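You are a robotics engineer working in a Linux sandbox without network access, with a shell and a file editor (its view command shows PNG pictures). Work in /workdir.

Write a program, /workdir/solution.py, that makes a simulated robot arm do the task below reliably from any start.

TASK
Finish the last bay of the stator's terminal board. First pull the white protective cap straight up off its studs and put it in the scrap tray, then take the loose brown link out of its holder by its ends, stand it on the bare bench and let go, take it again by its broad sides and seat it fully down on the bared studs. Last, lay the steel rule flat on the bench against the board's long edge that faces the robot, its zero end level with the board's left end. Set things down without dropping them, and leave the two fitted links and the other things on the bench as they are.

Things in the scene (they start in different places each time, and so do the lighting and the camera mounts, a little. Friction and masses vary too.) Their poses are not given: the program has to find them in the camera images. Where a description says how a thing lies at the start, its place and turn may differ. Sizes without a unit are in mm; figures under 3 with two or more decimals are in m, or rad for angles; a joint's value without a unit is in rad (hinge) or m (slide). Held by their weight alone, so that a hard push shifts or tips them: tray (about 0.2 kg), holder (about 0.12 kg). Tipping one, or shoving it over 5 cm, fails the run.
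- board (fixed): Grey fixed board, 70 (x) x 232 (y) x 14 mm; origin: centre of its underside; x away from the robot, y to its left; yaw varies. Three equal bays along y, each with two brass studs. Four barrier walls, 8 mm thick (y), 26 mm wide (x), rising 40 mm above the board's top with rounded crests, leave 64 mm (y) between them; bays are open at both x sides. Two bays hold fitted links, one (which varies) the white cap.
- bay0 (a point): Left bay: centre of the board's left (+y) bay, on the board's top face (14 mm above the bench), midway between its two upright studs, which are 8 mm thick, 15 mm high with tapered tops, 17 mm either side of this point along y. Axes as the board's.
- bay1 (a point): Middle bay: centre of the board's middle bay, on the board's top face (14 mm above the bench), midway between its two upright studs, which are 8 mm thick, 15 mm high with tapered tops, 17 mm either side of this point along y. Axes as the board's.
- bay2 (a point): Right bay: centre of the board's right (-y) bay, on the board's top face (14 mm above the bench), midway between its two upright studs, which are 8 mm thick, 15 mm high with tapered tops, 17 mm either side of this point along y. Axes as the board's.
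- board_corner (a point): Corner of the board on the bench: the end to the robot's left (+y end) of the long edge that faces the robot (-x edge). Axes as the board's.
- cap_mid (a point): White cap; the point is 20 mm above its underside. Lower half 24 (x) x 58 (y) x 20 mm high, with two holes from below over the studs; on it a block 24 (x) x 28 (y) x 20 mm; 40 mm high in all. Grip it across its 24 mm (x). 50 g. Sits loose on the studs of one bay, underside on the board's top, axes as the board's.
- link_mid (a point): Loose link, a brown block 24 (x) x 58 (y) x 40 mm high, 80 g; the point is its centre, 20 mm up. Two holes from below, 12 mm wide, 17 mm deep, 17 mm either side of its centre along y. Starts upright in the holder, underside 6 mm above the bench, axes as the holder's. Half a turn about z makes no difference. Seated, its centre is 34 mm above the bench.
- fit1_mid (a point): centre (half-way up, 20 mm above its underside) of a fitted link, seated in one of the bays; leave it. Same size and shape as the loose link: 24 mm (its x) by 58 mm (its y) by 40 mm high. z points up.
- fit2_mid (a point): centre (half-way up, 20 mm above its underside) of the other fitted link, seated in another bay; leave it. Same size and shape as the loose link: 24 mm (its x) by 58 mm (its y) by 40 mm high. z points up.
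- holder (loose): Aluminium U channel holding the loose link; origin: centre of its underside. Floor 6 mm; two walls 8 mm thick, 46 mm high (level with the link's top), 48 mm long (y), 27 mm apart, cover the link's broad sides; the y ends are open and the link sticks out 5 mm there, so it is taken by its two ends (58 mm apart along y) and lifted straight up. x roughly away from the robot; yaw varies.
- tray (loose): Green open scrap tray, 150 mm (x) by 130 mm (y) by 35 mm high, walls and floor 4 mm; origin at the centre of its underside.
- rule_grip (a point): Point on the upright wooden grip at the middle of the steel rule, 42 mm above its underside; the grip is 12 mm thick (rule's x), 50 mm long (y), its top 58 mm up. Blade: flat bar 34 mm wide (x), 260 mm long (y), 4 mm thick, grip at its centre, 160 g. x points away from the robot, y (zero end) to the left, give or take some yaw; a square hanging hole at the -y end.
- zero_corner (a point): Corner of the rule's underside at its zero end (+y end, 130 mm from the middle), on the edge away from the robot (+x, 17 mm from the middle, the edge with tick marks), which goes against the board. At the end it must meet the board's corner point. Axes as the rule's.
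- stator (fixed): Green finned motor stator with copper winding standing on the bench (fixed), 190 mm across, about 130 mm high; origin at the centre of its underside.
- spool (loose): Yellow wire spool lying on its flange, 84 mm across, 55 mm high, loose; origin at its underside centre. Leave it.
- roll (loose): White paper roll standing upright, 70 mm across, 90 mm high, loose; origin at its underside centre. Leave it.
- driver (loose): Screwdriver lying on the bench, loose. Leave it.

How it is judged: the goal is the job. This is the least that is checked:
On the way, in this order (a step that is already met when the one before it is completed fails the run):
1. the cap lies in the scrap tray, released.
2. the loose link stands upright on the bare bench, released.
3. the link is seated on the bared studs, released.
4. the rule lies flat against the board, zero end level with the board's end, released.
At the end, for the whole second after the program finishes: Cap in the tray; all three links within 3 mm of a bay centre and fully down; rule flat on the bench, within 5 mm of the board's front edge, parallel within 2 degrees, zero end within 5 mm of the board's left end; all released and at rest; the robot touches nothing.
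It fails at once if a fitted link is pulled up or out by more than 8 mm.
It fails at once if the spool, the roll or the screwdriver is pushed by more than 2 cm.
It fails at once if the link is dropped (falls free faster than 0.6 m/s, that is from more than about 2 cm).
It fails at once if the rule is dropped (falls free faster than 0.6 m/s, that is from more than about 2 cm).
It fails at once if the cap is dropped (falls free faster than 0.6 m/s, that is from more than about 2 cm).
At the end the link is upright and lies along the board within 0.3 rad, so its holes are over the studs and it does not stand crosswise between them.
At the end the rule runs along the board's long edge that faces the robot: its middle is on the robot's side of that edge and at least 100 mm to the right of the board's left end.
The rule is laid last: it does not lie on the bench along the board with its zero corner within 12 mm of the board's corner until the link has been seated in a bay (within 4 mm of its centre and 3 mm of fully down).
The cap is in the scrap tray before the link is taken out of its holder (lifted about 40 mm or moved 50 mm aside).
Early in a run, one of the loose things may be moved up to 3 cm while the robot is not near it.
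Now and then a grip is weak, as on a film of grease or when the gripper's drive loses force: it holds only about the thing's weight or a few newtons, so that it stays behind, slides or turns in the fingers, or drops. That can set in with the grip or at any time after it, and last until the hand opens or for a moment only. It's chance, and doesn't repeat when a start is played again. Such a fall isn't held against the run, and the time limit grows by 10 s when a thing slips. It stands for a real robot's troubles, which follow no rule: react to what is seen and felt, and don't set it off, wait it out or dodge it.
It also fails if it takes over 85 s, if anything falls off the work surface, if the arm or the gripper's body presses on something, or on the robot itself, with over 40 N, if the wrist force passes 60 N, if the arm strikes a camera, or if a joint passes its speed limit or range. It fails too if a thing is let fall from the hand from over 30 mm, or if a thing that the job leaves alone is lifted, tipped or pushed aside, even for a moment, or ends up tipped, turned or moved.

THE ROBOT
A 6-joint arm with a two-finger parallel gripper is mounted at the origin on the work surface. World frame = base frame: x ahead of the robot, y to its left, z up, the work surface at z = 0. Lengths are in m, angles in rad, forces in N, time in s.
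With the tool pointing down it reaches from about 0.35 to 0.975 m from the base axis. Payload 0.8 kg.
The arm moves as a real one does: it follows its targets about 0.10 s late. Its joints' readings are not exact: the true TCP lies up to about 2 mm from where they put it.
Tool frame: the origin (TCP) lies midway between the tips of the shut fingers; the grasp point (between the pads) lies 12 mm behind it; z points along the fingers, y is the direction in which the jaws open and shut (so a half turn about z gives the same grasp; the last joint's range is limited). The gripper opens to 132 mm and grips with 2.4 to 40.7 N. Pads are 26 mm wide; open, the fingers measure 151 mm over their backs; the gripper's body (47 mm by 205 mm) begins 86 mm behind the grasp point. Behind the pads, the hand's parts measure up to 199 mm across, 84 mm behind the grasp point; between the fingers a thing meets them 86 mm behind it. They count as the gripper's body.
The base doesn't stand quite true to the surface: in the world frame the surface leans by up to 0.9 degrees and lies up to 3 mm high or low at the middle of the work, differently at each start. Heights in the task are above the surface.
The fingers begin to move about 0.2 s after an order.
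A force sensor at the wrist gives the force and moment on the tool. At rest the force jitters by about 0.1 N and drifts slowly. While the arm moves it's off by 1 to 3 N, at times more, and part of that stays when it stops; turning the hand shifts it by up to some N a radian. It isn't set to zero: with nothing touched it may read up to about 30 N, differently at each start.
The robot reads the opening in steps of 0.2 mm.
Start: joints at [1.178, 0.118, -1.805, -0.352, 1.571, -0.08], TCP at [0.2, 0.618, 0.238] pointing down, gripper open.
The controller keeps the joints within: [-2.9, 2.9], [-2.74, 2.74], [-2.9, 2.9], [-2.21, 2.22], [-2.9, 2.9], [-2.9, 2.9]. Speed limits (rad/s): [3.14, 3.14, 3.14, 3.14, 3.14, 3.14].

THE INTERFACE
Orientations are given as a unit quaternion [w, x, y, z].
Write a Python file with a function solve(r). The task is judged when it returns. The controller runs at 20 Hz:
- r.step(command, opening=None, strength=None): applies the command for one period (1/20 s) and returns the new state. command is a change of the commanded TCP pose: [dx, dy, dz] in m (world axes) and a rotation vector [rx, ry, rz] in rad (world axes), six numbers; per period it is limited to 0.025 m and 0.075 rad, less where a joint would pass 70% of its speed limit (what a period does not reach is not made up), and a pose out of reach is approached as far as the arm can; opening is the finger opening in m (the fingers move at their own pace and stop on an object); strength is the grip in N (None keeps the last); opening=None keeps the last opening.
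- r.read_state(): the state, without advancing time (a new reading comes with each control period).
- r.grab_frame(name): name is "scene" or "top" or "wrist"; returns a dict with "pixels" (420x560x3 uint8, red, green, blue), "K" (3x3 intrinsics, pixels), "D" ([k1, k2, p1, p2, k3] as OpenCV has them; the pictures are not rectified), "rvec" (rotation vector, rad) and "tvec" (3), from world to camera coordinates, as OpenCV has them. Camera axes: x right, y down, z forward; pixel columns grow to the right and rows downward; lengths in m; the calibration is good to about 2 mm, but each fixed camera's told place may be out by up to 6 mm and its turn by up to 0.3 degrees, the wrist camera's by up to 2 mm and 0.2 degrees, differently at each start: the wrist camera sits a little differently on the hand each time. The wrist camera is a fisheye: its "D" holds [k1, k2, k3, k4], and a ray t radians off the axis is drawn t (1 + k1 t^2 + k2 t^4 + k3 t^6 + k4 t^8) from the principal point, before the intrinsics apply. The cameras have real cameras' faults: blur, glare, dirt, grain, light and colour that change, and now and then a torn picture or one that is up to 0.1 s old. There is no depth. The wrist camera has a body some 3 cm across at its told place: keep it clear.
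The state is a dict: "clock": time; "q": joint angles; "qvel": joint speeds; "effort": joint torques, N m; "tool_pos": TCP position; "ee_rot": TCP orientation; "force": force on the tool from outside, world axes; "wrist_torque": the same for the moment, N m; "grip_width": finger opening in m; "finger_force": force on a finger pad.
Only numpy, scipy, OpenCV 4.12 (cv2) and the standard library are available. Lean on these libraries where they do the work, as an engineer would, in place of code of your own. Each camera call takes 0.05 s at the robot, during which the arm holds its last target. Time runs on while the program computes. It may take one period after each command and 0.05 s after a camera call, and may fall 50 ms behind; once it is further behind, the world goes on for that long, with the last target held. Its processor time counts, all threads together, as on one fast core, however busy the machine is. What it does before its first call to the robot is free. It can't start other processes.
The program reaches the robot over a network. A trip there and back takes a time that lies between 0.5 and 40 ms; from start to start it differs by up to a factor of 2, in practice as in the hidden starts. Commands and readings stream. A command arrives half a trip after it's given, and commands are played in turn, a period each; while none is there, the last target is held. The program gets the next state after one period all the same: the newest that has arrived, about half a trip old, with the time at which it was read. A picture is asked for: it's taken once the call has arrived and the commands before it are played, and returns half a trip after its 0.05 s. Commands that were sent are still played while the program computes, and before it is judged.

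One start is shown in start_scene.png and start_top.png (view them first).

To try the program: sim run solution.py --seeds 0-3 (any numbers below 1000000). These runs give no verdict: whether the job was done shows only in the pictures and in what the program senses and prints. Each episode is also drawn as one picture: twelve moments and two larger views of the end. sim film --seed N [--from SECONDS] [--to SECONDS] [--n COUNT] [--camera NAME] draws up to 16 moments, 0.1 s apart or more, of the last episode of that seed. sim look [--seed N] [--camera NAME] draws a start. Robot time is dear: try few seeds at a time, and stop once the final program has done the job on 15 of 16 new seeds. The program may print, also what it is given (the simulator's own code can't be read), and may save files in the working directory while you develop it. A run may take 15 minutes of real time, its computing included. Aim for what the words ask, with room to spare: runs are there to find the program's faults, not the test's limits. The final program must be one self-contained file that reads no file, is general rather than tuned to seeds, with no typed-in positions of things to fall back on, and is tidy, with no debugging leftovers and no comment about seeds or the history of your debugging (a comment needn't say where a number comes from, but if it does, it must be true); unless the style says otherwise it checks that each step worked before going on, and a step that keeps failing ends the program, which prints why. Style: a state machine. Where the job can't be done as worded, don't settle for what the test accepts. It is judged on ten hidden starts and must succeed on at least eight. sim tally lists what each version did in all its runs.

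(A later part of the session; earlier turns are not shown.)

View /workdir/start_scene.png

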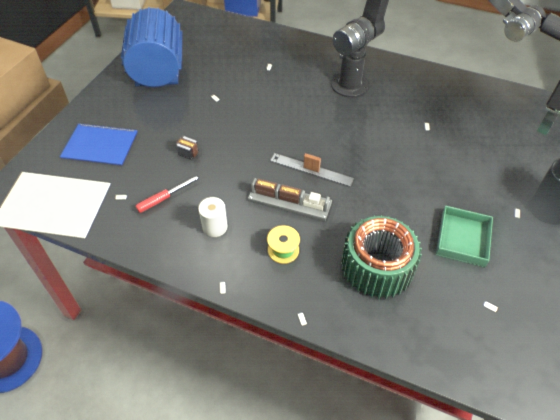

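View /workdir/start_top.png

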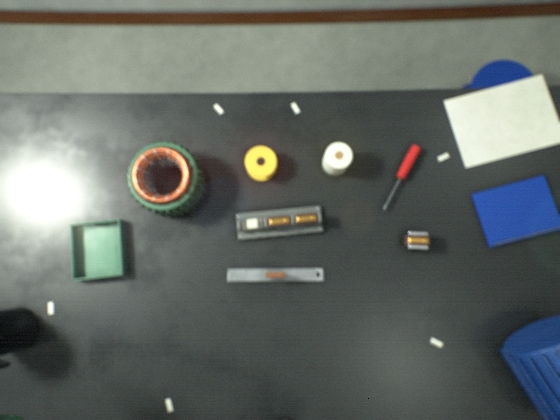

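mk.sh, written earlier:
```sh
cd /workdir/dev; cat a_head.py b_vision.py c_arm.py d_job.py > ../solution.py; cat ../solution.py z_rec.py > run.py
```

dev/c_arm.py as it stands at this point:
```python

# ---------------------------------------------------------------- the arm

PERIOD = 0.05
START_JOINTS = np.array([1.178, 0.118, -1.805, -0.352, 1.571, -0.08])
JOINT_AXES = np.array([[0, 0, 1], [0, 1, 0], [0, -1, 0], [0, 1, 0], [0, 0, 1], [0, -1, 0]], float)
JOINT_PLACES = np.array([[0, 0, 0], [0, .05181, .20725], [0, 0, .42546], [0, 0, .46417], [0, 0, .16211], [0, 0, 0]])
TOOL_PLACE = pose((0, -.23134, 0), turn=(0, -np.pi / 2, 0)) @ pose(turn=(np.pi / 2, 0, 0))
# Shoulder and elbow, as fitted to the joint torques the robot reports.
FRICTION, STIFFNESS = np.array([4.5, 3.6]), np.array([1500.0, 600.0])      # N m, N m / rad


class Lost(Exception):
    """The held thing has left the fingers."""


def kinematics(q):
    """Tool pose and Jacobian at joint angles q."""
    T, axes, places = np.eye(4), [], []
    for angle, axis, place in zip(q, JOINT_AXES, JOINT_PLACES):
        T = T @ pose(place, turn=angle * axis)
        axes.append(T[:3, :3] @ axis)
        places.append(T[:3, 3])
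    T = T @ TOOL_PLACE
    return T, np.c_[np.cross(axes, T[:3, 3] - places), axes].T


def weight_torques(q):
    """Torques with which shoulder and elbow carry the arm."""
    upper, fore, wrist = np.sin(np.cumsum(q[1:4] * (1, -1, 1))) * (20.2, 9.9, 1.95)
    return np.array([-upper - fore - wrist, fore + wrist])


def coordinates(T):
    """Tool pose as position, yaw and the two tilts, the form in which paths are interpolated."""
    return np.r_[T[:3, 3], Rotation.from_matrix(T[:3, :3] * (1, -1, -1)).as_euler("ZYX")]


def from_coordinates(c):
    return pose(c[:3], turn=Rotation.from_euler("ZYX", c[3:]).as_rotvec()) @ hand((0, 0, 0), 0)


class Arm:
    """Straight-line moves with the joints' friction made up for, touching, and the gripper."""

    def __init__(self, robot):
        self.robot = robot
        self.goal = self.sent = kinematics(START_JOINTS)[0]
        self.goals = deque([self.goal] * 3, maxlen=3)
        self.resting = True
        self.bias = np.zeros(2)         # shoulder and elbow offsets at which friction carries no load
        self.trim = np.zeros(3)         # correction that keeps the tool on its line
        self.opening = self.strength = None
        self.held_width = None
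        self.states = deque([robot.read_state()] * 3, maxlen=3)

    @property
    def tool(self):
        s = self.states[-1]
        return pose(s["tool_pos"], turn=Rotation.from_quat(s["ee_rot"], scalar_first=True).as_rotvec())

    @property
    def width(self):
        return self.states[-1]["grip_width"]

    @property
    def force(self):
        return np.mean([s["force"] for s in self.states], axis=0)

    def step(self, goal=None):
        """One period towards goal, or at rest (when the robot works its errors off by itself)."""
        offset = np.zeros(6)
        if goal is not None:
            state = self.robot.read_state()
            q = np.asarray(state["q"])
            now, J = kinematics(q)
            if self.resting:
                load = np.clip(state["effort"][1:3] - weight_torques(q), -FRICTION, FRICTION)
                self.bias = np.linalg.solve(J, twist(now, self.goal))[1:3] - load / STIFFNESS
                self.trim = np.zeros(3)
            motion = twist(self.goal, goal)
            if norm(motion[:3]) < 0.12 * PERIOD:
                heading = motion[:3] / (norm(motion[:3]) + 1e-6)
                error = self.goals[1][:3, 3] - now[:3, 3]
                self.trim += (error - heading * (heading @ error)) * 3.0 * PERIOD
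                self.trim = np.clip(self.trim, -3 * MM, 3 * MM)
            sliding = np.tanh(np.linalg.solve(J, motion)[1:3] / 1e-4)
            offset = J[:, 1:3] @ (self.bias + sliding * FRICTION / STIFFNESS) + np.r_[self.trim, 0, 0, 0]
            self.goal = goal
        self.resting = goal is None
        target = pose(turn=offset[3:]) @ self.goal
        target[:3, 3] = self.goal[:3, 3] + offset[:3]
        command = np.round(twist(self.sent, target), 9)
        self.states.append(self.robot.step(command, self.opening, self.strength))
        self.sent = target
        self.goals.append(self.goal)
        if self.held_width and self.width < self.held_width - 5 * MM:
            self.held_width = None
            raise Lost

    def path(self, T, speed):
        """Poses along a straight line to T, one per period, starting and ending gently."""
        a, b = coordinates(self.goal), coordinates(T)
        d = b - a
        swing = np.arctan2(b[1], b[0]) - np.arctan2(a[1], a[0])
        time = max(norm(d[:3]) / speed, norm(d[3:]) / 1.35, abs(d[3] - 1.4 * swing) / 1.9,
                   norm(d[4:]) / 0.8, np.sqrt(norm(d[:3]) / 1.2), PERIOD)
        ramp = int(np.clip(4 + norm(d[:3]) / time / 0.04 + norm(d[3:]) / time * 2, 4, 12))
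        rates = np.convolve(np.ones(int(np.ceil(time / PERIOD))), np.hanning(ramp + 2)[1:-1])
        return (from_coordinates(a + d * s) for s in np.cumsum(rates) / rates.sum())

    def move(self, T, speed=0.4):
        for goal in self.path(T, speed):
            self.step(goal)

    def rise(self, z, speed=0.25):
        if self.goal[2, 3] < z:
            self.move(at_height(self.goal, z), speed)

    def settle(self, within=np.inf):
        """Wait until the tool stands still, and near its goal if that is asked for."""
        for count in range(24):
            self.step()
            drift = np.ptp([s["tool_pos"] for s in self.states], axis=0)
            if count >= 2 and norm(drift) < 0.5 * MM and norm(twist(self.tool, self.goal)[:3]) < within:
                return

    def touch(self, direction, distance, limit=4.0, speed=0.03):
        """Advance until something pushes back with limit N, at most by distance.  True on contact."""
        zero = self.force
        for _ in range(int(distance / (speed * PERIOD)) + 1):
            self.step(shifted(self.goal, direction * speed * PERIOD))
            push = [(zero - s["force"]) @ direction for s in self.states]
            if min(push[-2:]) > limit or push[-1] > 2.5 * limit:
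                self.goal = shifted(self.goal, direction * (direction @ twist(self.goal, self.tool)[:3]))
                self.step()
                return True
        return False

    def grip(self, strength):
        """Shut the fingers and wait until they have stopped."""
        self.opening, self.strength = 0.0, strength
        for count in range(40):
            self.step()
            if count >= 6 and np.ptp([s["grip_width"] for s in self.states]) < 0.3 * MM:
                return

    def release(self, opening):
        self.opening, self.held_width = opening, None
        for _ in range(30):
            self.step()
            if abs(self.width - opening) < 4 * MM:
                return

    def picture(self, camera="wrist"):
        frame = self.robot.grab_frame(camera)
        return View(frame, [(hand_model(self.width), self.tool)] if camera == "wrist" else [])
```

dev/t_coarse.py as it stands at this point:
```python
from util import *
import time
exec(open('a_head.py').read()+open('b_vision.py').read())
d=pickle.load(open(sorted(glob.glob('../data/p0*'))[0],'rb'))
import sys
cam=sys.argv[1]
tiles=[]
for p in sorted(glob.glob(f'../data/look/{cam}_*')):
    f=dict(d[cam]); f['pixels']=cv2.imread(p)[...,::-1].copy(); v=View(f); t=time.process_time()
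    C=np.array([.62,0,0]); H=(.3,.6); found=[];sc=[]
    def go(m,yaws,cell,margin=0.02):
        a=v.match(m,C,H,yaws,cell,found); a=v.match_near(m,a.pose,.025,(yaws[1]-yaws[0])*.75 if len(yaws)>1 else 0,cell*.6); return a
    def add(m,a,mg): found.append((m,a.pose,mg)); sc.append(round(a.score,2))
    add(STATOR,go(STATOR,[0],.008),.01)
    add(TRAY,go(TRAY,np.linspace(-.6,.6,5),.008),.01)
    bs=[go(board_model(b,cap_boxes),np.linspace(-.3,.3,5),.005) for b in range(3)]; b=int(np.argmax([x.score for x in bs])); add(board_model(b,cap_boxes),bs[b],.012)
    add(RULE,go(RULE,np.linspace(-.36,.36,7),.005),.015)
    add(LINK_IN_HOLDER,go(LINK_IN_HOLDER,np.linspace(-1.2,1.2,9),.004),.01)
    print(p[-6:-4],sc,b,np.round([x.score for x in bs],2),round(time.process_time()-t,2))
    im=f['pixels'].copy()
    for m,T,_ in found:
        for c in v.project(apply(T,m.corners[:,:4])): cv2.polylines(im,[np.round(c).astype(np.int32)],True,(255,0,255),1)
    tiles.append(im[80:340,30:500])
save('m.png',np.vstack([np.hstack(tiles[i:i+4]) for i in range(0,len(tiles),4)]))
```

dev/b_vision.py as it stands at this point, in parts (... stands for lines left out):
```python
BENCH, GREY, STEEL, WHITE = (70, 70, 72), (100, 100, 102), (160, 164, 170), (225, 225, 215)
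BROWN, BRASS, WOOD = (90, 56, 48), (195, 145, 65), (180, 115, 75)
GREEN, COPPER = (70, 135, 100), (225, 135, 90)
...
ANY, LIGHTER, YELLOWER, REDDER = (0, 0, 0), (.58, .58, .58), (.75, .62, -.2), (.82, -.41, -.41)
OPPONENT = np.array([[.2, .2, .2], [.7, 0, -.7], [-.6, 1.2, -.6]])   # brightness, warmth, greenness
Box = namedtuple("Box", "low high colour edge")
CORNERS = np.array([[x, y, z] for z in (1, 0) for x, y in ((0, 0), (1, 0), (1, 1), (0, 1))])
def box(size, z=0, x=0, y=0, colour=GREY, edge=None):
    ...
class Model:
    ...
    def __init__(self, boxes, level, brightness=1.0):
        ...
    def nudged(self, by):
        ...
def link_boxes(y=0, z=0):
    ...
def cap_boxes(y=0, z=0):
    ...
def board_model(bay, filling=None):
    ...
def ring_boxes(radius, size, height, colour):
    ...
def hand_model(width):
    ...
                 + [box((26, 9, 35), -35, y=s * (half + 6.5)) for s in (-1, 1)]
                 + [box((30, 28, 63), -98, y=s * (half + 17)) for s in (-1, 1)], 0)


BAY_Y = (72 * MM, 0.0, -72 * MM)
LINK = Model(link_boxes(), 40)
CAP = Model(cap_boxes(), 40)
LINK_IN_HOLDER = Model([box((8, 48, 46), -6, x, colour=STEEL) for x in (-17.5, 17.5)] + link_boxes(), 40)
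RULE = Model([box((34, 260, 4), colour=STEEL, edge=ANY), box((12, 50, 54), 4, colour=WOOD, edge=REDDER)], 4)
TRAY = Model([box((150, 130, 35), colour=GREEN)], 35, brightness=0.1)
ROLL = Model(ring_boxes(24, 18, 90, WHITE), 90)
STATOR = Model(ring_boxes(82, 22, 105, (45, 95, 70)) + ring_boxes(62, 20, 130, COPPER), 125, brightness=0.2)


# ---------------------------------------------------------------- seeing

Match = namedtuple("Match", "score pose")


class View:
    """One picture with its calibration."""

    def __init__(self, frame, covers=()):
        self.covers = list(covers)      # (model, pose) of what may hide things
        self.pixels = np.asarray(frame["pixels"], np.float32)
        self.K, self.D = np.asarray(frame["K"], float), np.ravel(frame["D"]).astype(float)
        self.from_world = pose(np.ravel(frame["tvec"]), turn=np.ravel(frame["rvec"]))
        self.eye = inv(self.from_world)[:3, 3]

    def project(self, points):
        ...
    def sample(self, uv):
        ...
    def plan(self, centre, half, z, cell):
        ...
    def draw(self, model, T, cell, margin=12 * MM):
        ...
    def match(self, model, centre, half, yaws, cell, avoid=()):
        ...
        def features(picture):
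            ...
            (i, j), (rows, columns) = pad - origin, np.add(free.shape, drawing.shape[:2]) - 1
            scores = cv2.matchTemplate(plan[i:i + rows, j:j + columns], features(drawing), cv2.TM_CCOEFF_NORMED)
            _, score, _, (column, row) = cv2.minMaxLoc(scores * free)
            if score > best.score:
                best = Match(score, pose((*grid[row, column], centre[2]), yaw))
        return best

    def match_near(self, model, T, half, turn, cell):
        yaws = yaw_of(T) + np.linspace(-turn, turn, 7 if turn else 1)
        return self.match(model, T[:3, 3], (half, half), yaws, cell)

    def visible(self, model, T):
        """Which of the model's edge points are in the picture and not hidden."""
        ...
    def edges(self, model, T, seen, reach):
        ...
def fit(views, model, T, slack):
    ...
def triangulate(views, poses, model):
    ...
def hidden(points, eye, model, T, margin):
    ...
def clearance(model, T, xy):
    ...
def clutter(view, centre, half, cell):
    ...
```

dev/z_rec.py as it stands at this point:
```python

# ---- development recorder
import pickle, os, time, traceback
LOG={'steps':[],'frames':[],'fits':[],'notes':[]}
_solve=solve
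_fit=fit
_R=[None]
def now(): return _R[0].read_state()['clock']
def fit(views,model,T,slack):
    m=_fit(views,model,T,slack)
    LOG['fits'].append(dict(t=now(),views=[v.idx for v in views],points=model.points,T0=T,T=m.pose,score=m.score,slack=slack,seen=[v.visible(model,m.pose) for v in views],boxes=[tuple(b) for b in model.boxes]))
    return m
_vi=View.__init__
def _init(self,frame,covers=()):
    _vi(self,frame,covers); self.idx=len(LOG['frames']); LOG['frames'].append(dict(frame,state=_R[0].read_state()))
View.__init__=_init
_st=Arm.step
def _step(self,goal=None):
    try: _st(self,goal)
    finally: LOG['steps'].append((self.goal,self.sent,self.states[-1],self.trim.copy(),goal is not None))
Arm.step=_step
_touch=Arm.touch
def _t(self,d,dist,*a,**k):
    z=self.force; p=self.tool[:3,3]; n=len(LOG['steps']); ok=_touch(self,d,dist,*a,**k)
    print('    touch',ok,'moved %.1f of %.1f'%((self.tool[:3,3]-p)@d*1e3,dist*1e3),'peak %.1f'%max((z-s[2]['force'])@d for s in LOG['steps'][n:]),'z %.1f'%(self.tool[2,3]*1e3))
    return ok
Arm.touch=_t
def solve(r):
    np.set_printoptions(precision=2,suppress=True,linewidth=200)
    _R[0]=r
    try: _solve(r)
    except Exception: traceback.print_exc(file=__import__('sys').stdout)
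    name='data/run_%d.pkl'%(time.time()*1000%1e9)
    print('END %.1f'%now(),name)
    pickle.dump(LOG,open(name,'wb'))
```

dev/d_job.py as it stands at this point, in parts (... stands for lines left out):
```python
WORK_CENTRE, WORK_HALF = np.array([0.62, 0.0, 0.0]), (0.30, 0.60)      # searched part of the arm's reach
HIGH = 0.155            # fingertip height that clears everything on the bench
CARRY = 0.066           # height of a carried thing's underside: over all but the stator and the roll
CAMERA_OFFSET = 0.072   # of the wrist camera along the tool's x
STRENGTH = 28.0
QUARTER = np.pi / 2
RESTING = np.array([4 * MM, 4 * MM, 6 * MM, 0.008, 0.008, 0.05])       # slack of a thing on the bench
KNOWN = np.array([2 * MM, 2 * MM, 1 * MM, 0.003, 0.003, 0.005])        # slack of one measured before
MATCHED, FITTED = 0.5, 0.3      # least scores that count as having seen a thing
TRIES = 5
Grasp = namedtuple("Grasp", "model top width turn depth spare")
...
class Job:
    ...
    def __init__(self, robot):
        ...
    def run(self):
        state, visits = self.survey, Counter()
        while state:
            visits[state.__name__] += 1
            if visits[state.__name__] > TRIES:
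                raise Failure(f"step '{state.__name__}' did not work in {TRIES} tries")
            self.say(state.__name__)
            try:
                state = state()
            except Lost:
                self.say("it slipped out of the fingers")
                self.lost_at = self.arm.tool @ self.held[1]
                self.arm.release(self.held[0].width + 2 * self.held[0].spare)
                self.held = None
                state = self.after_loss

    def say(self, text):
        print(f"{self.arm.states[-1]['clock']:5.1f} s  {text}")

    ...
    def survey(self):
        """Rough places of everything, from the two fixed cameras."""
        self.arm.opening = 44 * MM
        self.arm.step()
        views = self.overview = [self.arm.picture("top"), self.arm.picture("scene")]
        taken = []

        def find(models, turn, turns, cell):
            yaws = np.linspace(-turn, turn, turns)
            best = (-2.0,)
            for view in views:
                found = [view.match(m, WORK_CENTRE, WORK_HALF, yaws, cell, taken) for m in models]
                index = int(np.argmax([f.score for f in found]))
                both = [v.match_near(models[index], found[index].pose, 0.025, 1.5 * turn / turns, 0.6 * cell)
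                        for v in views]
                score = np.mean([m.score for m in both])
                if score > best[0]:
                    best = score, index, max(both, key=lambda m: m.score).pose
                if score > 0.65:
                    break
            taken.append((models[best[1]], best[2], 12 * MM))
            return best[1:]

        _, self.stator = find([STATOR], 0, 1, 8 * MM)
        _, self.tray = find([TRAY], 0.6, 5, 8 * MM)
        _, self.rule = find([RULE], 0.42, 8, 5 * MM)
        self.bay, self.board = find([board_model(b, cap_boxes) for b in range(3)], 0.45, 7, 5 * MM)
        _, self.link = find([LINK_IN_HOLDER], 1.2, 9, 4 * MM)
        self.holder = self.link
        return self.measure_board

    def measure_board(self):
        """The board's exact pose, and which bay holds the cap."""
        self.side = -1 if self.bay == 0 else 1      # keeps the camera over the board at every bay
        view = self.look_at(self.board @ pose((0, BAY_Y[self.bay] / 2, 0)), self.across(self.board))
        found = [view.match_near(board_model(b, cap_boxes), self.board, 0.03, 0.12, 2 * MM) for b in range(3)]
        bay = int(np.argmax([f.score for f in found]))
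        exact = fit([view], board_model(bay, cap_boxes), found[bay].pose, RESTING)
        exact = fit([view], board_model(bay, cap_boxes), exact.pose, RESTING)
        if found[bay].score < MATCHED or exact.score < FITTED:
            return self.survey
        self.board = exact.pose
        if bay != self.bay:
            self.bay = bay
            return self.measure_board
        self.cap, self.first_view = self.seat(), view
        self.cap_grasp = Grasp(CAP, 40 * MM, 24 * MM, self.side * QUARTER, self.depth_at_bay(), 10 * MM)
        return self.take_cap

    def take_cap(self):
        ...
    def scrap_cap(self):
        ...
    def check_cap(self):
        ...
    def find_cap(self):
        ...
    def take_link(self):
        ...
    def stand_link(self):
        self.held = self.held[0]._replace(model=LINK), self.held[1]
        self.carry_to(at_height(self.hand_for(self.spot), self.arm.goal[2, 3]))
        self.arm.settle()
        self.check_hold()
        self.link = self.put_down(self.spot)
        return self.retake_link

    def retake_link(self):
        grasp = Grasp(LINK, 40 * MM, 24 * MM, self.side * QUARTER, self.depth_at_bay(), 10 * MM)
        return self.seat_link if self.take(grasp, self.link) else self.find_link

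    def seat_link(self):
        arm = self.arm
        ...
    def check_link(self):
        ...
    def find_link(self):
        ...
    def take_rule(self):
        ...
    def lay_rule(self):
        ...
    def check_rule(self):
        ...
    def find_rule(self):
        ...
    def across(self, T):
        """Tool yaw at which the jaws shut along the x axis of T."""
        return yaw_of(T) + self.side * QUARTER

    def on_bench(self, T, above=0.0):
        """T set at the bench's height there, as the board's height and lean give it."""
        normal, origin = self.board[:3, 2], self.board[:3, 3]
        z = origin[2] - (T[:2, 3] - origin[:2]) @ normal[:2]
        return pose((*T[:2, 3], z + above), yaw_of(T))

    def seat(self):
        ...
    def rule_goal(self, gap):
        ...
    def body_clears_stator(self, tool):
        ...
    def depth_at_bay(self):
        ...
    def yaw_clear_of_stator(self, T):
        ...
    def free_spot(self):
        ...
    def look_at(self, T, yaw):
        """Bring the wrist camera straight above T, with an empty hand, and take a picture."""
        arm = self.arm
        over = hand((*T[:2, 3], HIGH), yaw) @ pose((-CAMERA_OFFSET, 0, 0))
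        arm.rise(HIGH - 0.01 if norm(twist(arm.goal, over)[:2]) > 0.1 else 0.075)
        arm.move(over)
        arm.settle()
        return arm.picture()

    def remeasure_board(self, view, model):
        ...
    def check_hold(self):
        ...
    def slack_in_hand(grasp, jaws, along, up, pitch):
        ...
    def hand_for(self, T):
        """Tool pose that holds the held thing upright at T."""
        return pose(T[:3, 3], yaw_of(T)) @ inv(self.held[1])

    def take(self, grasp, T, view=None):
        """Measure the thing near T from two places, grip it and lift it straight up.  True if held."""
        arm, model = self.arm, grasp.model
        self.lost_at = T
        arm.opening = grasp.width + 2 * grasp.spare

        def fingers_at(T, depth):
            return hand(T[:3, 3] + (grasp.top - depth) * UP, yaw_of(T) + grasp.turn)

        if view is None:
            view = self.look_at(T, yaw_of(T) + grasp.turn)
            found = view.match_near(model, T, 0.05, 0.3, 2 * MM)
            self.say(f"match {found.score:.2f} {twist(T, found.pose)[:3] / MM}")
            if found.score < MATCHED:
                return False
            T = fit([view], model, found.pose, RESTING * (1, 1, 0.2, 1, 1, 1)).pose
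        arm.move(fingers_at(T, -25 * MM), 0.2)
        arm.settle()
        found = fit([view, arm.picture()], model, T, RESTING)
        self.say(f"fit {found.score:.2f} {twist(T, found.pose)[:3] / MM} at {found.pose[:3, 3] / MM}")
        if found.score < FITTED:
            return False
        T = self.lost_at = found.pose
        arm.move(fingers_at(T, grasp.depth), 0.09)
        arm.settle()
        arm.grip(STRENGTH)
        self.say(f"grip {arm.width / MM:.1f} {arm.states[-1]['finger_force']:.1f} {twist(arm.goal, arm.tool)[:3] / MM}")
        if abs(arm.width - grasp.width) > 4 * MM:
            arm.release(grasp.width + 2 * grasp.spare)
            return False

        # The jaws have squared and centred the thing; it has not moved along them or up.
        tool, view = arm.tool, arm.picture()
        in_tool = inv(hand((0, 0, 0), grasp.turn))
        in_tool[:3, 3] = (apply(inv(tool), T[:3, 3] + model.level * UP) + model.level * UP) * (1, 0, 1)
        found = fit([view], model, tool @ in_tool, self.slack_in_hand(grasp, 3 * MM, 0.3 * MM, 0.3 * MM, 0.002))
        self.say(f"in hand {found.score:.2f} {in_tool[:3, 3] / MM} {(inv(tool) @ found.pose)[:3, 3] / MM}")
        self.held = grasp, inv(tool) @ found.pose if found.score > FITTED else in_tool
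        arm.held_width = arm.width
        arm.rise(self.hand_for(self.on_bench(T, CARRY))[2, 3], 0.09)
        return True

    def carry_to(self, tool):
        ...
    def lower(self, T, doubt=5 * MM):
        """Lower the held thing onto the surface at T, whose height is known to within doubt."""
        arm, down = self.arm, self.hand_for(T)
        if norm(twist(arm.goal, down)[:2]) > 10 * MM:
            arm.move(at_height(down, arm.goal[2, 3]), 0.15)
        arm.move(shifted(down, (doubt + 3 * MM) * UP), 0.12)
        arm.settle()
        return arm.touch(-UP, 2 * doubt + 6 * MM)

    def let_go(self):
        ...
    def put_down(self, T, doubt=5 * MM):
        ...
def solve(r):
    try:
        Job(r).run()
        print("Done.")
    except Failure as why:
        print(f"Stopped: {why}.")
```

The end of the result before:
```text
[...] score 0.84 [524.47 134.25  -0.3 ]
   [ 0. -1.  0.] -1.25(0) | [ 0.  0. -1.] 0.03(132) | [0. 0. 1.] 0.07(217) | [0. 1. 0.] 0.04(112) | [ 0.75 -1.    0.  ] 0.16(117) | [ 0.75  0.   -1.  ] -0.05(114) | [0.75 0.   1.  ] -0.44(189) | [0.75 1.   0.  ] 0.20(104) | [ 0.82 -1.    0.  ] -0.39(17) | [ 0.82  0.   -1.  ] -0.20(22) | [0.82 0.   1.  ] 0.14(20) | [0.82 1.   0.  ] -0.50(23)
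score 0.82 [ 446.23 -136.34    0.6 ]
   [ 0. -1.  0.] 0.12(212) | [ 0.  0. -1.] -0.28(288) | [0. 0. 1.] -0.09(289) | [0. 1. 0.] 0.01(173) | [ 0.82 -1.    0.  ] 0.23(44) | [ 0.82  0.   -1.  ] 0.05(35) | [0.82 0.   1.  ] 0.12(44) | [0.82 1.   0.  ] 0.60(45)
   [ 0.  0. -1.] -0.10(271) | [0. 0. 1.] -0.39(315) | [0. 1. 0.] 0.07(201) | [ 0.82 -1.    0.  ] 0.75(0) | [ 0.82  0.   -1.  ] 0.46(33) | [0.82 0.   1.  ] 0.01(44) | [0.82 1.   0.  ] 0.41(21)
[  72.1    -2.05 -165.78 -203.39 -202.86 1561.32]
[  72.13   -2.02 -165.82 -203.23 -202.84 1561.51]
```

```bash
cd /workdir/dev; python3 - <<'E'
s=open('c_arm.py').read()
i=s.index('class Arm:')
s=s[:i]+'''class Arm:
    """Straight-line moves, moves into contact, the gripper and the cameras."""

    def __init__(self, robot):
        self.robot = robot
        self.goal = self.sent = kinematics(START_JOINTS)[0]
        self.load = None                # friction torques in shoulder and elbow while moving
        self.kick = np.zeros(2)         # their extra offsets, to break them loose
        self.opening = self.strength = None
        self.held_width = None
        self.mounts = []                # the wrist camera in the tool frame, once per picture
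        self.states = deque([robot.read_state()] * 3, maxlen=3)

    @property
    def tool(self):
        s = self.states[-1]
        return pose(s["tool_pos"], turn=Rotation.from_quat(s["ee_rot"], scalar_first=True).as_rotvec())

    @property
    def width(self):
        return self.states[-1]["grip_width"]

    @property
    def force(self):
        return np.mean([s["force"] for s in self.states], axis=0)

    def step(self, goal=None):
        """One period towards goal, or at rest.

        A joint that turns back sticks until its friction is overcome, which would bend the
        path by several mm.  It gets a kick, which fades as the robot's integrator takes over.
        """
        target = self.goal
        if goal is None:
            self.load, self.kick = None, np.zeros(2)
        else:
            state = self.robot.read_state()
            q = np.asarray(state["q"])
            J = kinematics(q)[1]
            if self.load is None:
                self.load = np.clip(state["effort"][1:3] - weight_torques(q), -FRICTION, FRICTION)
            rates = np.linalg.solve(J, twist(self.goal, goal)) / PERIOD
            load = np.where(np.abs(rates[1:3]) > 0.002, np.sign(rates[1:3]) * FRICTION, self.load)
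            fading = 0.0 if np.abs(rates).max() > INTEGRATES_BELOW else PERIOD / INTEGRATOR_TIME
            self.kick = self.kick * (1 - fading) + (load - self.load) / STIFFNESS
            self.goal, self.load = goal, load
            offset = J[:, 1:3] @ self.kick
            target = pose(goal[:3, 3] + offset[:3], turn=offset[3:]) @ pose(-goal[:3, 3]) @ goal
        self.states.append(self.robot.step(np.round(twist(self.sent, target), 9), self.opening, self.strength))
        self.sent = target
        if self.held_width and self.width < self.held_width - 5 * MM:
            self.held_width = None
            raise Lost

    def path(self, T, speed):
        """Poses along a straight line to T, one per period, starting and ending gently."""
        a, b = coordinates(self.goal), coordinates(T)
        d = b - a
        swing = np.arctan2(b[1], b[0]) - np.arctan2(a[1], a[0])
        time = max(norm(d[:3]) / speed, norm(d[3:]) / 1.35, abs(d[3] - 1.4 * swing) / 1.9,
                   norm(d[4:]) / 0.8, np.sqrt(norm(d[:3]) / 1.2), PERIOD)
        ramp = int(np.clip(4 + norm(d[:3]) / time / 0.03 + norm(d[3:]) / time * 2, 4, 14))
        rates = np.convolve(np.ones(int(np.ceil(time / PERIOD))), np.hanning(ramp + 2)[1:-1])
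        return (from_coordinates(a + d * s) for s in np.cumsum(rates) / rates.sum())

    def move(self, T, speed=0.4):
        for goal in self.path(T, speed):
            self.step(goal)

    def rise(self, z, speed=0.25):
        if self.goal[2, 3] < z:
            self.move(at_height(self.goal, z), speed)

    def settle(self, within=np.inf):
        """Wait until the tool stands still, and near its goal if that is asked for."""
        for count in range(24):
            self.step()
            drift = np.ptp([s["tool_pos"] for s in self.states], axis=0)
            if count >= 2 and norm(drift) < 0.7 * MM and norm(twist(self.tool, self.goal)[:3]) < within:
                return

    def feel(self, goals, direction, limit):
        """Follow goals until something pushes back against direction with limit N.  True on contact."""
        zero = self.force
        for goal in goals:
            self.step(goal)
            push = [(zero - s["force"]) @ direction for s in self.states]
            if min(push[-2:]) > limit or push[-1] > limit + 3:
                self.goal = shifted(self.goal, direction * (direction @ twist(self.goal, self.tool)[:3]))
                self.step()
                return True
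        return False

    def descend(self, T, speed):
        """Go down to T through what should be free air.  False if something is in the way."""
        return not self.feel(self.path(T, speed), -UP, 8.0)

    def touch(self, direction, distance, limit=3.5, speed=0.02):
        """Creep along direction, at most by distance.  True on contact."""
        start, steps = self.goal, np.arange(0, distance, speed * PERIOD) + speed * PERIOD
        return self.feel((shifted(start, direction * s) for s in steps), direction, limit)

    def grip(self, strength):
        """Shut the fingers and wait until they have stopped.  Returns the force on a pad."""
        self.opening, self.strength = 0.0, strength
        for count in range(40):
            self.step()
            if count >= 6 and np.ptp([s["grip_width"] for s in self.states]) < 0.3 * MM:
                break
        return self.states[-1]["finger_force"]

    def release(self, opening):
        self.opening, self.strength, self.held_width = opening, STRENGTH, None
        for _ in range(30):
            self.step()
            if abs(self.width - opening) < 4 * MM:
                return

    def overview(self):
        return [View(self.robot.grab_frame(camera)) for camera in ("top", "scene")]

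    def picture(self):
        """A wrist picture, once the arm is still.  Its attribute tool is the tool's pose in it."""
        self.settle()
        view = View(self.robot.grab_frame("wrist"))
        self.mounts.append(twist(np.eye(4), inv(view.from_world @ self.tool)))
        mount = np.median(self.mounts, axis=0)
        view.tool = inv(pose(mount[:3], turn=mount[3:]) @ view.from_world)
        view.covers.append((hand_model(self.width), view.tool))
        return view

'''
s=s.replace('''N m / rad
''','''N m / rad
INTEGRATOR_TIME, INTEGRATES_BELOW = 0.18, 0.3       # s, rad/s: the robot's own correction of joint errors
STRENGTH = 28.0
''')
s=s.replace('def grip(self, strength):','def grip(self):').replace('= 0.0, strength','= 0.0, STRENGTH').replace('self.opening, self.strength, self.held_width = opening, STRENGTH, None','self.opening, self.held_width = opening, None').replace('self.opening, self.strength = 0.0, STRENGTH','self.opening = 0.0').replace('self.opening = self.strength = None','self.opening = None').replace('self.opening, self.strength))','self.opening, STRENGTH))')
open('c_arm.py','w').write(s)
s=open('b_vision.py').read()
s=s.replace('''    def __init__(self, frame, covers=()):
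        self.covers = list(covers)      # (model, pose) of what may hide things
''','''    def __init__(self, frame):
        self.covers = []        # (model, pose) of what may hide things
        self.tool = None        # the tool's pose, for a wrist picture
''')
s=s.replace('''LINK_IN_HOLDER =''','''CAP_LYING = Model([box((20, 58, 24), x=-10, colour=WHITE, edge=LIGHTER),
                   box((20, 28, 24), x=10, colour=WHITE, edge=LIGHTER)], 24)
CAP_INVERTED = Model([box((24, 28, 20), colour=WHITE), box((24, 58, 20), 20, colour=WHITE, edge=LIGHTER)], 40)
LINK_IN_HOLDER =''')
s=s.replace("ring_boxes(24, 18, 90, WHITE), 90)","ring_boxes(25, 16, 90, WHITE) + [box((22, 22, 90), colour=(225, 190, 145))], 90)")
open('b_vision.py','w').write(s)
s=open('z_rec.py').read()
s=s.replace("def _init(self,frame,covers=()):\n    _vi(self,frame,covers)","def _init(self,frame):\n    _vi(self,frame)").replace("self.trim.copy()","np.r_[self.kick,0]*.5")
s=s.replace("    LOG['fits'].append(","    if views[-1].tool is not None: print('      fit f%d %.2f'%(views[-1].idx,m.score),twist(T,m.pose)[:3]*1e3,np.degrees(twist(T,m.pose)[3:]),'at',m.pose[:3,3]*1e3) if VERB else None\n    LOG['fits'].append(").replace("_solve=solve","VERB=False\n_solve=solve")
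open('z_rec.py','w').write(s)
E
cat > d_job.py <<'E'

# ---------------------------------------------------------------- the job

WORK_CENTRE, WORK_HALF = np.array([0.62, 0.0, 0.0]), (0.30, 0.60)      # searched part of the arm's reach
HIGH = 0.155            # fingertip height that clears everything on the bench
CARRY = 0.066           # height of a carried thing's underside: over all but the stator and the roll
CAMERA_OFFSET = 0.072   # of the wrist camera along the tool's x
PLAY = 10 * MM          # between each open finger and the thing
QUARTER = np.pi / 2
RESTING = np.array([4 * MM, 4 * MM, 6 * MM, 0.008, 0.008, 0.05])       # slack of a thing on the bench
KNOWN = np.array([2 * MM, 2 * MM, 1 * MM, 0.003, 0.003, 0.005])        # slack of one measured before
MATCHED, FITTED = 0.5, 0.35     # least scores that count as having seen a thing
TRIES = 5

# A way to take a thing: its width between the jaws, the tool's yaw relative to it,
# and how far below its top the fingertips go.
Grasp = namedtuple("Grasp", "model width turn depth")
BY_ENDS = Grasp(LINK, 58 * MM, 0.0, 22 * MM)


def top_of(model):
    return model.high[:, 2].max()


class Job:
    """The state machine.  A state is a method that does one step, checks it and returns the next state."""

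    def __init__(self, robot):
        self.arm = Arm(robot)
        self.grasp = self.in_tool = None    # how the held thing was taken, and its pose in the tool frame
        self.hold_score = 0.0               # how well its edges fitted when it was gripped
        self.after_loss = None              # the state that follows if it slips out
        self.last_seen = None               # where to search for it then
        self.stood = False                  # the link has been stood on the bench
        self.visits = Counter()

    def run(self):
        state = self.survey
        while state:
            name = state.__name__
            self.visits[name] += 1
            if self.visits[name] > TRIES:
                raise Failure(f"step '{name}' did not work in {TRIES} tries")
            self.say(name)
            try:
                state = state()
            except Lost:
                self.say("  it slipped out of the fingers")
                self.last_seen = self.arm.tool @ self.in_tool
                self.arm.release(self.grasp.width + 2 * PLAY)
                state = self.after_loss

    def say(self, text):
        print(f"{self.arm.states[-1]['clock']:5.1f} s  {text}")

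    # ------------------------------------------------------------ states: the scene

    def survey(self):
        """Rough places of everything, from the two fixed cameras."""
        self.arm.opening = 24 * MM + 2 * PLAY
        self.arm.step()
        self.overview = self.arm.overview()
        taken = []

        def find(models, turn, turns, cell):
            best = (-1.0, 0, pose(WORK_CENTRE))
            for view in self.overview:
                found = [view.match(m, WORK_CENTRE, WORK_HALF, np.linspace(-turn, turn, turns), cell, taken)
                         for m in models]
                index = int(np.argmax([f.score for f in found]))
                both = [v.match_near(models[index], found[index].pose, 0.025, 1.5 * turn / turns, 0.6 * cell)
                        for v in self.overview]
                score = np.mean([m.score for m in both])
                if score > best[0]:
                    best = score, index, max(both, key=lambda m: m.score).pose
                if score > 0.7:
                    break
            taken.append((models[best[1]], best[2], 12 * MM))
            self.say(f"#find {best[0]:.2f} {best[2][:2, 3] / MM} {np.degrees(yaw_of(best[2])):.0f}")
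            return best[1:]

        _, self.stator = find([STATOR], 0, 1, 8 * MM)
        _, self.tray = find([TRAY], 0.6, 5, 8 * MM)
        _, self.rule = find([RULE], 0.42, 8, 5 * MM)
        self.bay, self.board = find([board_model(b, cap_boxes) for b in range(3)], 0.45, 7, 5 * MM)
        _, self.holder = find([LINK_IN_HOLDER], 1.2, 9, 4 * MM)
        _, self.roll = find([ROLL], 0, 1, 6 * MM)
        return self.measure_board

    def measure_board(self):
        """The board's exact pose, and which bay holds the cap."""
        self.side = -1 if self.bay == 0 else 1      # keeps the camera over the board at every bay
        view = self.look_at(self.board @ pose((0, BAY_Y[self.bay] * 0.7, 0)), self.across(self.board))
        models = [board_model(b, cap_boxes) for b in range(3)]
        found = [view.match_near(m, self.board, 0.03, 0.12, 2 * MM) for m in models]
        bay = int(np.argmax([f.score for f in found]))
        exact = fit([view], models[bay], fit([view], models[bay], found[bay].pose, RESTING).pose, RESTING)
        self.say(f"#board {found[bay].score:.2f} {exact.score:.2f} {twist(np.eye(4), exact.pose) / MM}")
        if found[bay].score < MATCHED or exact.score < FITTED:
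            self.arm.move(hand(kinematics(START_JOINTS)[0][:3, 3], 0))
            return self.survey
        self.board = exact.pose
        if bay != self.bay:
            self.bay = bay
            return self.measure_board
        self.cap, self.cap_view = self.seat(), view
        self.cap_grasp = self.by_sides(CAP)
        self.link, self.link_grasp = self.on_bench(self.holder, 6 * MM), BY_ENDS._replace(model=LINK_IN_HOLDER)
        self.rule = self.on_bench(self.rule)
        return self.take_cap

    # ------------------------------------------------------------ states: the cap

    def take_cap(self):
        self.after_loss = self.find_cap
        view, self.cap_view = self.cap_view, None
        return self.scrap_cap if self.take(self.cap_grasp, self.cap, view) else self.find_cap

    def scrap_cap(self):
        arm = self.arm
        self.carry_to(hand((*self.tray[:2, 3], arm.goal[2, 3]), self.yaw_clear_of_stator(self.tray)))
        tray = arm.picture().match_near(TRAY, self.on_bench(self.tray), 0.05, 0.3, 4 * MM)
        self.say(f"#tray {tray.score:.2f} {twist(self.tray, tray.pose)[:3] / MM}")
        if tray.score < 0.4:
            return self.scrap_cap
        self.tray = tray.pose
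        floor = pose(self.tray[:3, 3] + 4 * MM * UP, self.yaw_clear_of_stator(self.tray) - self.grasp.turn)
        if not self.lower(floor, 8 * MM):
            return self.scrap_cap
        self.cap = self.let_go()
        return self.check_cap

    def check_cap(self):
        cap = self.arm.picture().match_near(self.cap_grasp.model, self.on_bench(self.cap, 4 * MM), 0.02, 0.2, 2 * MM)
        self.say(f"#cap in tray {cap.score:.2f}")
        return self.take_link if cap.score > MATCHED and self.in_tray(cap.pose) else self.find_cap

    def find_cap(self):
        grasps = [self.by_sides(CAP), Grasp(CAP_INVERTED, 24 * MM, QUARTER, 18 * MM),
                  Grasp(CAP_LYING, 40 * MM, QUARTER, 16 * MM)]
        self.cap_grasp, self.cap = self.search(grasps, [(ROLL, self.roll, 15 * MM)], "cap")
        return self.take_link if self.in_tray(self.cap) else self.take_cap

    # ------------------------------------------------------------ states: the link

    def take_link(self):
        """Take the link in order to stand it on the bench: out of the holder, or from where it fell."""
        self.after_loss = self.find_link
        self.spot = self.free_spot()
        return self.stand_link if self.take(self.link_grasp, self.link) else self.find_link

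    def stand_link(self):
        self.grasp = self.grasp._replace(model=LINK)
        self.carry_to(at_height(self.hand_for(self.spot), self.arm.goal[2, 3]))
        if not self.lower(self.spot, 4 * MM if self.check_hold(self.arm.picture()) else 10 * MM):
            return self.stand_link
        self.link, self.stood = self.let_go(), True
        return self.retake_link

    def retake_link(self):
        return self.seat_link if self.take(self.by_sides(LINK), self.link) else self.find_link

    def seat_link(self):
        arm = self.arm
        self.carry_to(self.hand_for(at_height(self.seat(), self.board[2, 3] + CARRY)))
        view = arm.picture()
        if not self.check_hold(view):
            return self.stand_link
        self.remeasure_board(view, board_model(self.bay))
        seated = self.hand_for(self.seat())
        arm.move(shifted(seated, 46 * MM * UP), 0.05)
        arm.settle(1.5 * MM)
        if arm.descend(shifted(seated, 19 * MM * UP), 0.06):
            arm.settle(0.8 * MM)
            self.say(f"#entry {twist(seated, arm.tool)[:3] / MM}")
            arm.touch(-UP, 24 * MM, limit=6.0)
        self.say(f"#seated {twist(seated, arm.tool)[:3] / MM}")
        if arm.tool[2, 3] - seated[2, 3] > 5 * MM:
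            self.say("  the link stopped short of its seat")
            arm.rise(seated[2, 3] + CARRY - 14 * MM, 0.08)
            return self.seat_link
        self.let_go()
        return self.check_link

    def check_link(self):
        """A link that rests on the studs' tops is 15 mm too high, and shows 7 mm out of place."""
        link = fit([self.arm.picture()], LINK, self.seat(), RESTING * (1, 1, 0.1, 1, 1, 1))
        off = inv(self.seat()) @ link.pose
        self.say(f"#link {link.score:.2f} {off[:3, 3] / MM}")
        seated = link.score > FITTED and np.abs(off[:3, 3]).max() < 3.2 * MM
        return self.take_rule if seated else self.find_link

    def find_link(self):
        fitted = [(LINK, self.board @ pose((0, y, 0)), 4 * MM) for i, y in enumerate(BAY_Y) if i != self.bay]
        self.link_grasp, self.link = self.search([BY_ENDS], fitted + [(RULE, self.rule, -8 * MM)], "link")
        height = self.link[2, 3] - self.on_bench(self.link)[2, 3]
        on_board = clearance(board_model(0), self.board, self.link[:2, 3]) < 15 * MM
        if self.stood and not on_board and height < 10 * MM and self.visits["retake_link"] < 3:
            return self.retake_link
        if on_board or self.visits["take_link"] % 3 == 2 and norm(twist(self.link, self.holder)[:2]) > 0.04:
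            self.link_grasp = self.by_sides(LINK)
        return self.take_link

    # ------------------------------------------------------------ states: the rule

    def take_rule(self):
        self.after_loss = self.find_rule
        grasp = Grasp(RULE, 12 * MM, self.side * QUARTER, 24 * MM)
        return self.lay_rule if self.take(grasp, self.rule) else self.find_rule

    def lay_rule(self):
        """Set the rule down just short of the board, then slide it up against the edge."""
        arm = self.arm
        self.carry_to(at_height(self.hand_for(self.rule_goal(12 * MM)), arm.goal[2, 3]))
        view = arm.picture()
        firm = self.check_hold(view)
        self.remeasure_board(view, board_model(self.bay, link_boxes))
        if not self.lower(self.rule_goal(5 * MM), 4 * MM if firm else 10 * MM):
            return self.lay_rule
        arm.move(shifted(arm.goal, 1 * MM * UP))
        arm.settle()
        arm.touch(self.board[:3, 0], 8 * MM, limit=2.5, speed=0.012)
        self.rule = self.let_go()
        return self.check_rule

    def check_rule(self):
        view = self.look_at(self.rule_goal(0), self.across(self.board))
        board = board_model(self.bay, link_boxes)
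        self.remeasure_board(view, board)
        view.covers.append((board, self.board))
        rule = fit([view], RULE, view.match_near(RULE, self.on_bench(self.rule), 0.02, 0.06, 2 * MM).pose, RESTING)
        if rule.score < FITTED:
            return self.find_rule
        self.rule, off = rule.pose, inv(self.rule_goal(0)) @ rule.pose
        self.say(f"  gap {-off[0, 3] / MM:.1f} mm, zero end {off[1, 3] / MM:+.1f} mm, "
                 f"{np.degrees(yaw_of(off)):+.2f} degrees")
        good = np.abs(off[:2, 3]).max() < 2.5 * MM and abs(off[2, 3]) < 4 * MM and abs(yaw_of(off)) < 0.015
        return None if good else self.take_rule

    def find_rule(self):
        before = yaw_of(self.rule)
        _, rule = self.search([Grasp(RULE, 0, 0, 0)], [], "rule")
        self.rule = pose(rule[:3, 3], before + wrap(yaw_of(rule) - before, np.pi))
        return self.take_rule

    # ------------------------------------------------------------ places

    def across(self, T):
        """Tool yaw at which the jaws shut along the x axis of T."""
        return yaw_of(T) + self.side * QUARTER

    def on_bench(self, T, above=0.0):
        """T set at the bench's height there, as the board's height and lean give it."""
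        normal, origin = self.board[:3, 2], self.board[:3, 3]
        z = origin[2] - (T[:2, 3] - origin[:2]) @ normal[:2]
        return pose((*T[:2, 3], z + above), yaw_of(T))

    def seat(self):
        return self.board @ pose((0, BAY_Y[self.bay], 14 * MM))

    def rule_goal(self, gap):
        return self.board @ pose((-(35 + 17) * MM - gap, (116 - 130) * MM, 0))

    def in_tray(self, T):
        return np.all(np.abs((inv(self.tray) @ T)[:2, 3]) < (62 * MM, 52 * MM))

    def body_clears_stator(self, tool):
        return clearance(hand_model(0), tool, self.stator[:2, 3]) > (95 + 15) * MM

    def by_sides(self, model):
        """Grasp across the 24 mm; higher up if the gripper's body is over the stator at the bay."""
        clear = self.body_clears_stator(hand(self.seat()[:3, 3], self.across(self.board)))
        return Grasp(model, 24 * MM, self.side * QUARTER, (21 if clear else 14) * MM)

    def yaw_clear_of_stator(self, T):
        now = yaw_of(self.arm.goal)
        for yaw in sorted(np.linspace(-1.5, 1.5, 13), key=lambda y: abs(y - now)):
            if self.body_clears_stator(hand(T[:3, 3], yaw)):
                return yaw
        raise Failure("there is no room for the gripper beside the stator")

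    def free_spot(self):
        """A place on the bare bench, with room for the fingers, on the way from the link to its bay."""
        cell = 6 * MM
        masks, (grid, _) = zip(*(clutter(v, WORK_CENTRE[:2], WORK_HALF, cell) for v in self.overview))
        room = cv2.distanceTransform(np.uint8(~np.any(masks, axis=0)), cv2.DIST_L2, 5) * cell
        for model, T, margin in ((STATOR, self.stator, 0.05), (TRAY, self.tray, 0), (RULE, self.rule, 0),
                                 (board_model(0), self.board, 0), (LINK_IN_HOLDER, self.holder, 0)):
            room = np.minimum(room, clearance(model, T, grid) - margin)
        cost = norm(grid - self.link[:2, 3], axis=2) + norm(grid - self.seat()[:2, 3], axis=2)
        cost += 20 * np.maximum(0.09 - room, 0) + 5 * np.maximum(grid[..., 0] - self.board[0, 3], 0)
        cost[(norm(grid, axis=2) < 0.45) | (grid[..., 0] < 0.36)] = np.inf
        best = np.unravel_index(np.argmin(cost), cost.shape)
        self.say(f"#spot {grid[best]} {room[best]:.3f}")
        if room[best] < 0.06:
            raise Failure("there is no bare bench to stand the link on")
        return self.on_bench(pose((*grid[best], 0), yaw_of(self.board)))

    # ------------------------------------------------------------ looking

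    def look_at(self, T, yaw):
        """Bring the wrist camera straight above T, with an empty hand, and take a picture."""
        arm = self.arm
        over = hand((*T[:2, 3], HIGH), yaw) @ pose((-CAMERA_OFFSET, 0, 0))
        arm.rise(HIGH - 0.01 if norm(twist(arm.goal, over)[:2]) > 0.1 else 0.07)
        arm.move(over)
        return arm.picture()

    def search(self, grasps, avoid, name):
        """Look round the place where a thing was last seen, for any of the ways it may lie."""
        self.arm.rise(HIGH)
        for reach in (0.08, 0.16):
            view = self.look_at(self.last_seen, np.clip(yaw_of(self.arm.goal), -1.7, 1.7))
            yaws, results = np.linspace(-np.pi, np.pi, 24, endpoint=False), []
            for grasp in grasps:
                turns = yaws if grasp.model is CAP_LYING else yaws[6:18]
                rough = view.match(grasp.model, self.on_bench(self.last_seen, 10 * MM)[:3, 3], (reach, reach),
                                   turns, 3 * MM, avoid)
                ray = rough.pose[:3, 3] + grasp.model.level * UP - view.eye
                for rise in np.array([-10, 5, 20, 35]) * MM:
                    guess = shifted(rough.pose, ray * rise / ray[2])
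                    results.append((view.match_near(grasp.model, guess, 8 * MM, 0.2, 1.5 * MM), grasp))
            found, grasp = max(results, key=lambda result: result[0].score)
            self.say(f"#search {found.score:.2f} {grasps.index(grasp)} {found.pose[:3, 3] / MM} {np.degrees(yaw_of(found.pose)):.0f}")
            if found.score > 0.6:
                return grasp, found.pose
        raise Failure(f"the {name} is not to be found in a way it could be taken")

    def remeasure_board(self, view, model):
        board = fit([view], model, self.board, KNOWN)
        self.say(f"#board {board.score:.2f} {(inv(self.board) @ board.pose)[:3, 3] / MM} {np.degrees(yaw_of(inv(self.board) @ board.pose)):.2f}")
        if board.score > FITTED:
            self.board = board.pose

    def fit_in_hand(self, view, in_tool, jaws, along, up, pitch):
        """Fit the held thing, given its slack across the jaws, along them, upwards and about their axis."""
        if abs(np.sin(self.grasp.turn)) > 0.5:
            slack = np.array([jaws, along, up, pitch, 0.002, 0.01])
        else:
            slack = np.array([along, jaws, up, 0.002, pitch, 0.01])
        found = fit([view], self.grasp.model, view.tool @ in_tool, slack)
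        return Match(found.score, inv(view.tool) @ found.pose)

    def check_hold(self, view):
        """Update where the held thing sits.  True unless it has shifted sideways or turned."""
        same = self.fit_in_hand(view, self.in_tool, 0.3 * MM, 0.1 * MM, 1 * MM, 0.002)
        self.say(f"#hold {same.score:.2f} of {self.hold_score:.2f} {twist(self.in_tool, same.pose) / MM}")
        firm = same.score > 0.75 * self.hold_score and norm(twist(self.in_tool, same.pose)[:3]) < 2 * MM
        if not firm:
            starts = [pose((0, 0, down), turn=(0, pitch, 0)) @ self.in_tool
                      for down in np.array([-6, 0, 6, 12, 18]) * MM for pitch in (0, -0.12, 0.12, -0.3, 0.3)]
            slid = max((self.fit_in_hand(view, s, 0.3 * MM, 0.1 * MM, 5 * MM, 0.002) for s in starts[::5]),
                       key=lambda m: m.score)
            firm = slid.score > 0.85 * self.hold_score
            same = slid if firm else max((self.fit_in_hand(view, s, 0.3 * MM, 4 * MM, 4 * MM, 0.08) for s in starts),
                                         key=lambda m: m.score)
            self.say(f"  it has {'slid down' if firm else 'shifted or turned'} in the fingers")
            self.say(f"#hold {slid.score:.2f} {same.score:.2f} {twist(self.in_tool, same.pose) / MM}")
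        if same.score > FITTED:
            self.in_tool = same.pose
        view.covers.append((self.grasp.model, view.tool @ self.in_tool))
        return firm

    # ------------------------------------------------------------ handling

    def hand_for(self, T):
        """Tool pose that holds the held thing upright at T."""
        return pose(T[:3, 3], yaw_of(T)) @ inv(self.in_tool)

    def take(self, grasp, T, view=None):
        """Measure the thing near T from two places, grip it and lift it straight up.  True if held."""
        arm, model = self.arm, grasp.model
        if model is not RULE and abs(yaw_of(T) + grasp.turn) > 1.95:
            if model is CAP_LYING:
                grasp = grasp._replace(turn=-grasp.turn)
            else:
                T = T @ pose(yaw=np.pi)
        self.grasp, self.last_seen = grasp, T
        arm.opening = grasp.width + 2 * PLAY

        def fingers_at(where, depth):
            return hand(apply(where, (top_of(model) - depth) * UP), yaw_of(where) + grasp.turn)

        if view is None:
            view = self.look_at(T, yaw_of(T) + grasp.turn)
            found = view.match_near(model, T, 0.045, 0.3, 2 * MM, self.not_to_be_taken())
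            self.say(f"#match {found.score:.2f} {twist(T, found.pose)[:3] / MM}")
            if found.score < MATCHED:
                return False
            T = self.last_seen = fit([view], model, found.pose, RESTING * (1, 1, 0.2, 1, 1, 1)).pose
        arm.move(fingers_at(T, -28 * MM), 0.2)
        views = [view, arm.picture()]
        found = fit(views, model, T, RESTING)
        if model is not RULE:
            nearer = views[1].match_near(model, T, 0.015, 0, 1.2 * MM).pose
            found = max(found, fit(views, model, triangulate(views, (T, nearer), model), RESTING),
                        key=lambda m: m.score)
        self.say(f"#fit {found.score:.2f} {twist(T, found.pose)[:3] / MM} at {found.pose[:3, 3] / MM}")
        if found.score < FITTED:
            return False
        T = self.last_seen = found.pose
        if not arm.descend(fingers_at(T, grasp.depth), 0.09):
            self.say("  the fingers met something on the way down")
            return False
        arm.settle(2 * MM)
        for _ in range(2):
            force = arm.grip()
            self.say(f"#grip {arm.width / MM:.1f} {force:.1f} {twist(arm.goal, arm.tool)[:3] / MM}")
            if abs(arm.width - grasp.width) < 4 * MM and force > STRENGTH / 2:
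                break
            self.say(f"  poor grip: {arm.width / MM:.1f} mm, {force:.1f} N")
            arm.release(grasp.width + 2 * PLAY)
        else:
            return False

        # The jaws have squared and centred the thing; it has not moved along them or up.
        view = arm.picture()
        self.in_tool = inv(hand((0, 0, 0), grasp.turn))
        self.in_tool[:3, 3] = (apply(inv(view.tool) @ T, model.level * UP) + model.level * UP) * (1, 0, 1)
        found = self.fit_in_hand(view, self.in_tool, 3 * MM, 0.3 * MM, 0.3 * MM, 0.002)
        self.say(f"#in hand {found.score:.2f} {self.in_tool[:3, 3] / MM} {found.pose[:3, 3] / MM}")
        self.hold_score = found.score
        if found.score > FITTED:
            self.in_tool = found.pose
        arm.held_width = arm.width
        arm.rise(max(self.hand_for(self.on_bench(T, CARRY))[2, 3], arm.goal[2, 3] + 15 * MM), 0.09)
        return True

    def not_to_be_taken(self):
        return [(LINK, self.board @ pose((0, y, 0)), 2 * MM) for i, y in enumerate(BAY_Y) if i != self.bay]

    def carry_to(self, tool):
        """Carry the held thing level to the tool pose, round the stator and the roll if they are in the way."""
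        start, end = coordinates(self.arm.goal), coordinates(tool)

        def room(*stops):
            """Least gap, along the legs between the stops, between the thing and these two."""
            along = [a + (b - a) * s for a, b in zip(stops, stops[1:]) for s in np.linspace(0, 1, 16)]
            centres = [self.stator[:2, 3], self.roll[:2, 3]]
            return min((clearance(self.grasp.model, from_coordinates(c) @ self.in_tool, centres)
                        - (0.095, 0.05)).min() for c in along)

        wanted = min(0.045, room(start, start) - 8 * MM, room(end, end) - 8 * MM)
        if room(start, end) < wanted:
            vias = [np.r_[min(start[0], end[0]) - back, start[1] + (end[1] - start[1]) * share, (start + end)[2:] / 2]
                    for back in (0, 0.05, 0.1, 0.16) for share in (0.5, 0.25, 0.75, 0, 1)]
            vias = [via for via in vias if norm(via[:2]) > 0.38] or [end]
            self.say("#detour")
            self.arm.move(from_coordinates(max(vias, key=lambda via: min(room(start, via, end), wanted))), 0.3)
        self.arm.move(tool, 0.3)

    def lower(self, T, doubt):
        """Lower the held thing onto the surface at T, whose height is known to within doubt.

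        If it meets something well above that, it is lifted again and the result is False.
        """
        arm, down, height = self.arm, self.hand_for(T), self.arm.goal[2, 3]
        offset = twist(arm.goal, down)
        if norm(offset[:2]) > 10 * MM or norm(offset[3:]) > 0.05:
            arm.move(at_height(down, height), 0.15)
        if arm.descend(shifted(down, (doubt + 3 * MM) * UP), 0.1):
            arm.settle()
            arm.touch(-UP, 2 * doubt + 7 * MM)
        if arm.tool[2, 3] - down[2, 3] > 22 * MM:
            self.say("  it met something on the way down")
            arm.rise(height, 0.1)
            return False
        return True

    def let_go(self):
        """Open the fingers, lift them clear and return where the thing was left."""
        T = self.arm.tool @ self.in_tool
        self.arm.release(self.grasp.width + 2 * PLAY)
        self.arm.rise(T[2, 3] + top_of(self.grasp.model) + 30 * MM, 0.12)
        self.last_seen = pose(T[:3, 3], yaw_of(T))
        return self.last_seen


def solve(r):
    try:
        Job(r).run()
        print("Done.")
    except Failure as why:
        print(f"Stopped: {why}.")
E
python3 - <<'E'
s=open('b_vision.py').read()
s=s.replace("def match_near(self, model, T, half, turn, cell):","def match_near(self, model, T, half, turn, cell, avoid=()):").replace("(half, half), yaws, cell)","(half, half), yaws, cell, avoid)")
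open('b_vision.py','w').write(s)
s=open('t_coarse.py').read()
s=s.replace("    print(p[","    add(ROLL,go(ROLL,[0],.006),.01); found=found[-1:]\n    print(p[")
open('t_coarse.py','w').write(s)
E
sh mk.sh; python3 t_coarse.py top | cut -c1-42 | tr '\n' ' '; cd ..; sim run dev/run.py --seeds 10-13
```

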